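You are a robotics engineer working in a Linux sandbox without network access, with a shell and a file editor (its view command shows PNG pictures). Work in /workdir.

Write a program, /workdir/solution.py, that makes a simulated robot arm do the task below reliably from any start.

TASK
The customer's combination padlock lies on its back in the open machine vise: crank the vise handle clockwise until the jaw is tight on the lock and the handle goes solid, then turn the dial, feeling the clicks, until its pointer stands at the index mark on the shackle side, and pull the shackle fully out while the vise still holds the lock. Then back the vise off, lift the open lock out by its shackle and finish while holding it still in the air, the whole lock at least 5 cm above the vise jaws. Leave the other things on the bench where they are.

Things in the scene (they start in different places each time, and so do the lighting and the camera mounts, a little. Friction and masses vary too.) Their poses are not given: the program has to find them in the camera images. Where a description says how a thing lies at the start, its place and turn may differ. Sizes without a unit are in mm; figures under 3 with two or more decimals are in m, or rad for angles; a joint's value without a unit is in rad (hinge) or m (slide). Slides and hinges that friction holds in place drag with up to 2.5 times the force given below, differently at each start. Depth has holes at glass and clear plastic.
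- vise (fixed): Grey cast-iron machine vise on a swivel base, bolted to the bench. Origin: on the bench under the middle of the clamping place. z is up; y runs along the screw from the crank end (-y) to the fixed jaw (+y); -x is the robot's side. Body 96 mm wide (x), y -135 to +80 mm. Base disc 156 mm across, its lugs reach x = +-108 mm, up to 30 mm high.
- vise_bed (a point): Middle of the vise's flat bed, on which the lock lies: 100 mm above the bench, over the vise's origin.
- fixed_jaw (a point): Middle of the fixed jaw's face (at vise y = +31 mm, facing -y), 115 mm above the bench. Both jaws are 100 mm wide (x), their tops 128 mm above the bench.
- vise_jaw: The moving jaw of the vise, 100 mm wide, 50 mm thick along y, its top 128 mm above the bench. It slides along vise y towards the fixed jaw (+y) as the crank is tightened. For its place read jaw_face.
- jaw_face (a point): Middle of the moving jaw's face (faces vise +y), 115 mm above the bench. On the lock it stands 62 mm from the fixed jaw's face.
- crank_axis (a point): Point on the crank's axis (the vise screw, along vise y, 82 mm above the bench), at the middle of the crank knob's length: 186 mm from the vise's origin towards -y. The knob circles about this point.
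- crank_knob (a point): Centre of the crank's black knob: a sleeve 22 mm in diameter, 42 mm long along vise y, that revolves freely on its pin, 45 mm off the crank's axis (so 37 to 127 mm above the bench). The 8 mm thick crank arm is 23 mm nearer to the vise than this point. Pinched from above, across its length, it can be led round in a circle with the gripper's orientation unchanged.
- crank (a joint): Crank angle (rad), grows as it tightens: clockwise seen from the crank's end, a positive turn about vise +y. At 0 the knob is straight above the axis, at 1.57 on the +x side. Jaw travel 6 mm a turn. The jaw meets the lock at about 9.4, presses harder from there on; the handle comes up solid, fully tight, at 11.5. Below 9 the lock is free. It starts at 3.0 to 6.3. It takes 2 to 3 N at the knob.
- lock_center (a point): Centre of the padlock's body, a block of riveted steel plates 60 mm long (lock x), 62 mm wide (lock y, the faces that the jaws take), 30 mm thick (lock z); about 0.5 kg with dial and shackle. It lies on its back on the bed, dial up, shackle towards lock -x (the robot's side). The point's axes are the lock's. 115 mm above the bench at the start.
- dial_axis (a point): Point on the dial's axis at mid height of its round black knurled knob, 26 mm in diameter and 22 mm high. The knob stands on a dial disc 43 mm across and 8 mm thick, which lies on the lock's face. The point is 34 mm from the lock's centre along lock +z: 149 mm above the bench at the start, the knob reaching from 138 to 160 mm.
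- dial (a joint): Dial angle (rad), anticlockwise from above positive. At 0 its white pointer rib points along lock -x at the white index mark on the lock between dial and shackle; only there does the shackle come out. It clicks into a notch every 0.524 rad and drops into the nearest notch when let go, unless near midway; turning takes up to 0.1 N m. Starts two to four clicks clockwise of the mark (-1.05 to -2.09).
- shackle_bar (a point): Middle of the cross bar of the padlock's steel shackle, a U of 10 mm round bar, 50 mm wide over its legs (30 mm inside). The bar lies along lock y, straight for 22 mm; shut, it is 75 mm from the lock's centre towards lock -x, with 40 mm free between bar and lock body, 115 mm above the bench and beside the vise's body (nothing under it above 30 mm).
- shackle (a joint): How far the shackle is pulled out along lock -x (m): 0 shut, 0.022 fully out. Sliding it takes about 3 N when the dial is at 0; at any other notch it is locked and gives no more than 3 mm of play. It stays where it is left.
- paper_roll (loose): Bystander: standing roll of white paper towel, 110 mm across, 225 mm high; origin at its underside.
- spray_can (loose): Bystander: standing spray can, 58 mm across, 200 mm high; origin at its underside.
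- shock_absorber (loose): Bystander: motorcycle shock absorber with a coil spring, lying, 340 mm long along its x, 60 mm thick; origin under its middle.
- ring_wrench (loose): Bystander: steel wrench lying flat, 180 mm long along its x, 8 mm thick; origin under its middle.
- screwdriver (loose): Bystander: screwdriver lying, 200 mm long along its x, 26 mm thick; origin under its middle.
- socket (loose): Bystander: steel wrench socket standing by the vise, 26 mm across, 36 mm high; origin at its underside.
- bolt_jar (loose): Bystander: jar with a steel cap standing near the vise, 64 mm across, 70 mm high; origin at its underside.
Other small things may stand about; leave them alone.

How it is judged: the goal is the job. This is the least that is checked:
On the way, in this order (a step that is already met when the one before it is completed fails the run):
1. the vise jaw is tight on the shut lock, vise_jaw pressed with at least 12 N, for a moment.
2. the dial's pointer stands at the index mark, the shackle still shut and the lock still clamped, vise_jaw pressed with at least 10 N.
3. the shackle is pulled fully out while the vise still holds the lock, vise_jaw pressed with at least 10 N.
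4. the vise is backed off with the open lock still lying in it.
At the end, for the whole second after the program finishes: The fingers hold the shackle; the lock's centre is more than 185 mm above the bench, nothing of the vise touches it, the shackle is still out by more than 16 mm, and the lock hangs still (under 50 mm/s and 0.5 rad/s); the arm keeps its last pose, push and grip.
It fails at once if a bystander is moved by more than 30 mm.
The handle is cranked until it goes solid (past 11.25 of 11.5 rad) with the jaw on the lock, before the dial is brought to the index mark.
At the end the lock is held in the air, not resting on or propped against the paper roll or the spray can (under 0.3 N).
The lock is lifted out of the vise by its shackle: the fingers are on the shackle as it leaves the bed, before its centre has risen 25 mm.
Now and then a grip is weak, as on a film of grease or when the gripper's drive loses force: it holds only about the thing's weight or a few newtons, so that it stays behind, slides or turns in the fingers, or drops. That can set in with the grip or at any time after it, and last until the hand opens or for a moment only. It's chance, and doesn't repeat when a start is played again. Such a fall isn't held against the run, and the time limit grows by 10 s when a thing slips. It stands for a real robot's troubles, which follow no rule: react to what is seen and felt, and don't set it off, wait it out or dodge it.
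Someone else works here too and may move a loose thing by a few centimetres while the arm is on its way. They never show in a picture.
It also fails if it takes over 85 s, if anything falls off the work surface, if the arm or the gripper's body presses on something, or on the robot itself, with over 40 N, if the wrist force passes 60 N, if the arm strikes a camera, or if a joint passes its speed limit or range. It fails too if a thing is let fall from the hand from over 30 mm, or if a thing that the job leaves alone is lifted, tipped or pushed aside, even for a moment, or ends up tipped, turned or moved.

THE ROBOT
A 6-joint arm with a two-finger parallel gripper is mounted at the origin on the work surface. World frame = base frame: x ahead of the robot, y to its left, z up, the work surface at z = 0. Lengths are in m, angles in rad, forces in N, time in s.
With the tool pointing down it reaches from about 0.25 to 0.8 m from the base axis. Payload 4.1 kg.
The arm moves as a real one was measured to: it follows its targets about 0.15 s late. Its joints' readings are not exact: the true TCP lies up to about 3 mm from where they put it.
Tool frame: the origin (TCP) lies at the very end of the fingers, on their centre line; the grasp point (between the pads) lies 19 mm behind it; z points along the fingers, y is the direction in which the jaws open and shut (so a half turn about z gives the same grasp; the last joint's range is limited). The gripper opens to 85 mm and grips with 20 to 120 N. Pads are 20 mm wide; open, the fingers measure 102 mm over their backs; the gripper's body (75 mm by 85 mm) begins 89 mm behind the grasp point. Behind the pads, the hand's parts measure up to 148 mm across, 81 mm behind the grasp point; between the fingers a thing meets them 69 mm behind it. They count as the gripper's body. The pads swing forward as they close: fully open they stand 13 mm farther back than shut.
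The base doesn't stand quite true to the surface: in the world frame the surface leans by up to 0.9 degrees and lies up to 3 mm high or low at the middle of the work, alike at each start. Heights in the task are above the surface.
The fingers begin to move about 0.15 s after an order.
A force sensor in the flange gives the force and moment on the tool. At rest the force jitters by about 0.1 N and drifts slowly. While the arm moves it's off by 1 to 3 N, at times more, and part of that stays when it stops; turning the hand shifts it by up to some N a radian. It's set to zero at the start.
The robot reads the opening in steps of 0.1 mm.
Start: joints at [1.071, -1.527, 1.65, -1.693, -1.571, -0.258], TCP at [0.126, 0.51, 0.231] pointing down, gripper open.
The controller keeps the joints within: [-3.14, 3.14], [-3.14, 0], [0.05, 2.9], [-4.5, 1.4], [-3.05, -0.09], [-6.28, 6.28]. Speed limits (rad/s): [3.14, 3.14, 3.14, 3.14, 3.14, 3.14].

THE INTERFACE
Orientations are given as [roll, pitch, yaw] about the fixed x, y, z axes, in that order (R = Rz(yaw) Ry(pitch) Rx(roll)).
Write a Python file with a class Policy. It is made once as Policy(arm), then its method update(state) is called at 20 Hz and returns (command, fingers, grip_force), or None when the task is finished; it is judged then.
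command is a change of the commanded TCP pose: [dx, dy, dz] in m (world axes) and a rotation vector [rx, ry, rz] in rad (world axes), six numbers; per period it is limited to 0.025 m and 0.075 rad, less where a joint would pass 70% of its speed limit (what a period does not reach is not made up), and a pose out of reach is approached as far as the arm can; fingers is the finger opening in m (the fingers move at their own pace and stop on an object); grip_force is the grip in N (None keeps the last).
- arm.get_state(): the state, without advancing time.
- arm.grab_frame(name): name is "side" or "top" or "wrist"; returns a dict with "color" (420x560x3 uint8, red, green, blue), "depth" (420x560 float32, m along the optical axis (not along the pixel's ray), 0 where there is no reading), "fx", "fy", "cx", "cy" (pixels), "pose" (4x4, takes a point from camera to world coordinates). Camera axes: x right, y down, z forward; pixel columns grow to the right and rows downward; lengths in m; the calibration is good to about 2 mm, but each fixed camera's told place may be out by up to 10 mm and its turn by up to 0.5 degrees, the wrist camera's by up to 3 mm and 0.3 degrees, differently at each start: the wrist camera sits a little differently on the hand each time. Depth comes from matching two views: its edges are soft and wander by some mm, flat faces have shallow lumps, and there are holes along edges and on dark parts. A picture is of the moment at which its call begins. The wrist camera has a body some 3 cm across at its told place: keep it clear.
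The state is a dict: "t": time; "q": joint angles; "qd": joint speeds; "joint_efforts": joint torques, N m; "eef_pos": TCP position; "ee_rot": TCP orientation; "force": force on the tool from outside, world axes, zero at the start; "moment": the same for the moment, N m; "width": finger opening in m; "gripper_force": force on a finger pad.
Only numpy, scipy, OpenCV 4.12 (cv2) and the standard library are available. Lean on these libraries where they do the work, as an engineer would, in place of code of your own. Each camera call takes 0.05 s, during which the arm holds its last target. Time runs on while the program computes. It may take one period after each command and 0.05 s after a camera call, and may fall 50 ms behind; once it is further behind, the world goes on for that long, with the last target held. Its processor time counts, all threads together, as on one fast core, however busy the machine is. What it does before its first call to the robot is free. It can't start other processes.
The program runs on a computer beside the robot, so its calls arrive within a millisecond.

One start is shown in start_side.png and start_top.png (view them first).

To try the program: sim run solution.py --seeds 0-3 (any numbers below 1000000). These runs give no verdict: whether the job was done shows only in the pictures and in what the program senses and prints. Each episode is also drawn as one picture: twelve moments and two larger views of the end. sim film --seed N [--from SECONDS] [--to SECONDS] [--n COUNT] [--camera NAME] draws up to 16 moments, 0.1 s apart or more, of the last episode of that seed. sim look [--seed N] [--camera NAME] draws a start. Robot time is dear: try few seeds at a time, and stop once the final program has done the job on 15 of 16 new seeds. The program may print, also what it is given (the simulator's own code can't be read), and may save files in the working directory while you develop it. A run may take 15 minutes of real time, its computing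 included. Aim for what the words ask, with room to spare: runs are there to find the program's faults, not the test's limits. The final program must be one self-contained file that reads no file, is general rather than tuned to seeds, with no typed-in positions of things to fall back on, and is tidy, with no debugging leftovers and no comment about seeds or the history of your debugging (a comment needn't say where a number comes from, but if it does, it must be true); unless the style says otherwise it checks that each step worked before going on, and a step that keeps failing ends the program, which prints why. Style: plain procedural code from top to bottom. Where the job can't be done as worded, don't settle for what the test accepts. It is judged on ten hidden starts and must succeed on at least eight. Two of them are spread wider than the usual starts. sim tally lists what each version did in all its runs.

View /workdir/start_side.png

View /workdir/start_top.png

```bash
cd /workdir; ls -la; sim --help; sim run --help; sim look --help; sim film --help; nproc; python3 -c "import matplotlib; print(matplotlib.__version__)"
```

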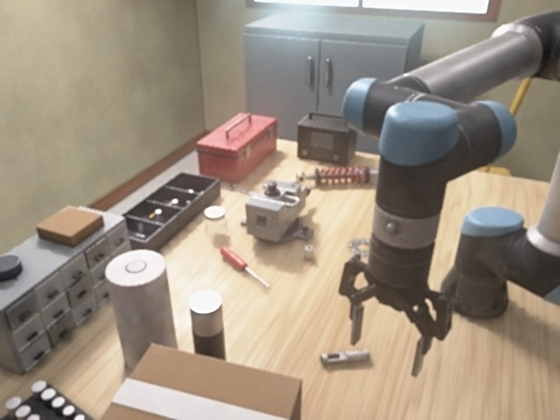

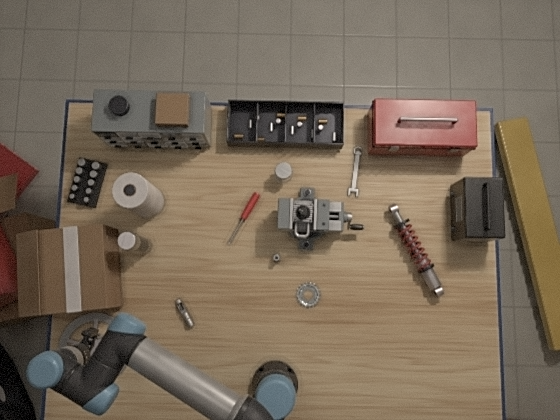

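```text
total 664
drwxr-xr-x  3 agent agent   4096 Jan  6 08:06 .
drwxr-xr-x 23 root  root    4096 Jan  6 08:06 ..
drwxr-xr-x  2 agent agent   4096 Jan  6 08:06 pics
-rw-r--r--  1 agent agent 307038 Jan  1  1970 start_side.png
-rw-r--r--  1 agent agent 359352 Jan  1  1970 start_top.png
usage: sim [-h] {run,look,film,tally} ...

positional arguments:
  {run,look,film,tally}

options:
  -h, --help            show this help message and exit
usage: sim run [-h] [--seeds SEEDS] [--film] program

positional arguments:
  program

options:
  -h, --help     show this help message and exit
  --seeds SEEDS
  --film
usage: sim look [-h] [--seed SEED] [--camera CAMERA]

options:
  -h, --help       show this help message and exit
  --seed SEED
  --camera CAMERA
usage: sim film [-h] [--seed SEED] [--from START] [--to STOP] [--n N]
                [--camera CAMERA]

options:
  -h, --help       show this help message and exit
  --seed SEED
  --from START
  --to STOP
  --n N
  --camera CAMERA
4
Traceback (most recent call last):
  File "<string>", line 1, in <module>
    import matplotlib; print(matplotlib.__version__)
    ^^^^^^^^^^^^^^^^^
ModuleNotFoundError: No module named 'matplotlib'
```

```bash
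cd /workdir; mkdir -p d; cat > probe.py <<'E'
import numpy as np, pickle, time, os
class Policy:
    def __init__(s, arm):
        s.arm=arm
    def update(s, st):
        print(st)
        out={n:s.arm.grab_frame(n) for n in ("top","side","wrist")}
        out['st']=st
        for n in ("top","side","wrist"): print(n,[out[n][k] for k in ("fx","fy","cx","cy")],out[n]['pose'].round(4))
        pickle.dump(out,open('d/s%d.pkl'%(time.time()*1000%1e9),'wb'))
        return None
E
sim run probe.py --seeds 0-3; ls d pics; sim tally
```

```text
seed 0: ran (1.45 s)
  peaks (forces smoothed over 0.04 s; joint_speed as a share of its limit): {'wrist_N': 0.02, 'joint_speed': 0.0}
  printed:
    {'t': 0.0, 'q': array([ 1.070892, -1.527108,  1.649616, -1.6932  , -1.5708  , -0.25812 ]), 'qd': array([ 0.00032676, -0.00034063, -0.00098377, -0.00050862, -0.00075808,
           -0.00013677]), 'joint_efforts': array([-2.56395294e-01, -2.49968150e+01, -2.29294898e+01, -2.55295119e+00,
           -2.53838462e-02,  1.71583580e-02]), 'eef_pos': array([0.1257085 , 0.50970797, 0.23115494]), 'ee_rot': array([-3.14156957e+00,  1.01808248e-04,  1.32901200e+00]), 'force': array([0., 0., 0.]), 'moment': array([-4.26964389e-05, -6.00752536e-04,  3.63401457e-04]), 'gripper_force': 0.0, 'width': 0.085412}
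    top [508.35013576422114, 508.35013576422114, 281.65341472993657, 213.81305497566228] [[-0.0102 -0.9924  0.1226  0.35  ]
     [-0.9999  0.0113  0.0078 -0.0241]
     [-0.0092 -0.1225 -0.9924  1.7324]
     [ 0.      0.      0.      1.    ]]
    side [486.8383992369962, 486.8383992369962, 271.30613284503903, 209.89217266895173] [[-0.9074 -0.2288  0.3526  0.0949]
     [-0.4196  0.4459 -0.7906  1.0101]
     [ 0.0237 -0.8653 -0.5006  0.748 ]
     [ 0.      0.      0.      1.    ]]
    wrist [461.0992157616746, 461.0992157616746, 281.2896312903318, 206.4568116456578] [[ 9.710e-01 -2.333e-01 -5.310e-02  1.486e-01]
     [-2.392e-01 -9.469e-01 -2.147e-01  5.718e-01]
     [-2.000e-04  2.212e-01 -9.752e-01  4.185e-01]
     [ 0.000e+00  0.000e+00  0.000e+00  1.000e+00]]
seed 1: ran (1.45 s)
  peaks (forces smoothed over 0.04 s; joint_speed as a share of its limit): {'wrist_N': 0.02, 'joint_speed': 0.0}
  printed:
    {'t': 0.0, 'q': array([ 1.070904, -1.527096,  1.649604, -1.693212, -1.5708  , -0.258096]), 'qd': array([-0.00037701,  0.00015547, -0.00083367, -0.00012742,  0.00120028,
            0.00075122]), 'joint_efforts': array([-2.47096490e-01, -2.50530449e+01, -2.29082667e+01, -2.54658310e+00,
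            2.20007889e-02,  3.99378844e-02]), 'eef_pos': array([0.1257066 , 0.5097172 , 0.23115592]), 'ee_rot': array([-3.14157264e+00,  9.02062690e-05,  1.32900000e+00]), 'force': array([0., 0., 0.]), 'moment': array([0.00696306, 0.00464177, 0.00262376]), 'gripper_force': 0.0, 'width': 0.085412}
    top [508.35013576422114, 508.35013576422114, 281.65341472993657, 213.81305497566228] [[-0.0203 -0.9916  0.128   0.3269]
     [-0.9997  0.0222  0.0131 -0.0125]
     [-0.0158 -0.1277 -0.9917  1.7513]
     [ 0.      0.      0.      1.    ]]
    side [486.8383992369962, 486.8383992369962, 271.30613284503903, 209.89217266895173] [[-0.918  -0.1904  0.3478  0.0944]
     [-0.3963  0.4669 -0.7905  1.0242]
     [-0.0119 -0.8635 -0.5041  0.7641]
     [ 0.      0.      0.      1.    ]]
    wrist [461.0992157616746, 461.0992157616746, 281.2896312903318, 206.4568116456578] [[ 9.710e-01 -2.333e-01 -5.310e-02  1.486e-01]
     [-2.392e-01 -9.469e-01 -2.147e-01  5.718e-01]
     [-2.000e-04  2.212e-01 -9.752e-01  4.185e-01]
     [ 0.000e+00  0.000e+00  0.000e+00  1.000e+00]]
seed 2: ran (1.45 s)
  peaks (forces smoothed over 0.04 s; joint_speed as a share of its limit): {'wrist_N': 0.02, 'joint_speed': 0.0}
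  printed:
    {'t': 0.0, 'q': array([ 1.070916, -1.527096,  1.649604, -1.6932  , -1.570812, -0.258084]), 'qd': array([-0.00050392, -0.00047993,  0.00068256,  0.00028213,  0.00070715,
           -0.00088509]), 'joint_efforts': array([-2.56241250e-01, -2.50908432e+01, -2.29311656e+01, -2.55380602e+00,
           -2.14929320e-02, -3.08822145e-02]), 'eef_pos': array([0.12570196, 0.50971368, 0.23115472]), 'ee_rot': array([-3.14158118e+00,  1.04871820e-04,  1.32900000e+00]), 'force': array([0., 0., 0.]), 'moment': array([-0.00010689,  0.00101158,  0.00076283]), 'gripper_force': 0.0, 'width': 0.085412}
    top [508.35013576422114, 508.35013576422114, 281.65341472993657, 213.81305497566228] [[ 0.0116 -0.9917  0.1279  0.3418]
     [-0.9999 -0.0126 -0.007   0.0019]
     [ 0.0086 -0.1278 -0.9918  1.7627]
     [ 0.      0.      0.      1.    ]]
    side [486.8383992369962, 486.8383992369962, 271.30613284503903, 209.89217266895173] [[-0.9092 -0.2176  0.3551  0.0928]
     [-0.4164  0.4605 -0.784   1.0295]
     [ 0.0071 -0.8606 -0.5092  0.7871]
     [ 0.      0.      0.      1.    ]]
    wrist [461.0992157616746, 461.0992157616746, 281.2896312903318, 206.4568116456578] [[ 9.710e-01 -2.333e-01 -5.310e-02  1.486e-01]
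     [-2.392e-01 -9.469e-01 -2.147e-01  5.718e-01]
     [-2.000e-04  2.212e-01 -9.752e-01  4.185e-01]
     [ 0.000e+00  0.000e+00  0.000e+00  1.000e+00]]
seed 3: ran (1.45 s)
  peaks (forces smoothed over 0.04 s; joint_speed as a share of its limit): {'wrist_N': 0.02, 'joint_speed': 0.0}
  printed:
    {'t': 0.0, 'q': array([ 1.070904, -1.527096,  1.649592, -1.6932  , -1.570776, -0.258096]), 'qd': array([-0.00067152,  0.00048456,  0.00014676,  0.00048471, -0.00011055,
           -0.0006461 ]), 'joint_efforts': array([-2.92130849e-01, -2.51543481e+01, -2.29408260e+01, -2.50569826e+00,
           -1.25805666e-03, -6.14321336e-03]), 'eef_pos': array([0.12570038, 0.50972125, 0.23116058]), 'ee_rot': array([-3.14154943e+00,  8.40805070e-05,  1.32900000e+00]), 'force': array([0., 0., 0.]), 'moment': array([-0.00548163,  0.00085857,  0.00417879]), 'gripper_force': 0.0, 'width': 0.085412}
    top [508.35013576422114, 508.35013576422114, 281.65341472993657, 213.81305497566228] [[ 0.0234 -0.9942  0.1047  0.3554]
     [-0.9997 -0.0221  0.0136 -0.0138]
     [-0.0112 -0.105  -0.9944  1.7602]
     [ 0.      0.      0.      1.    ]]
    side [486.8383992369962, 486.8383992369962, 271.30613284503903, 209.89217266895173] [[-0.9125 -0.2062  0.3533  0.0744]
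     [-0.4088  0.426  -0.8071  1.0377]
     [ 0.0159 -0.8809 -0.473   0.7511]
     [ 0.      0.      0.      1.    ]]
    wrist [461.0992157616746, 461.0992157616746, 281.2896312903318, 206.4568116456578] [[ 9.710e-01 -2.333e-01 -5.310e-02  1.486e-01]
     [-2.392e-01 -9.469e-01 -2.147e-01  5.718e-01]
     [-2.000e-04  2.212e-01 -9.752e-01  4.185e-01]
     [ 0.000e+00  0.000e+00  0.000e+00  1.000e+00]]
4 run
d:
s222832891.pkl
s222832934.pkl
s222832952.pkl

pics:
version 1, probe.py: 4 runs, on seeds 0-3; peak wrist force 0 N, highest fall 0 mm, largest shift of a thing to be left alone 0 mm
The program as it stands hasn't run.
```

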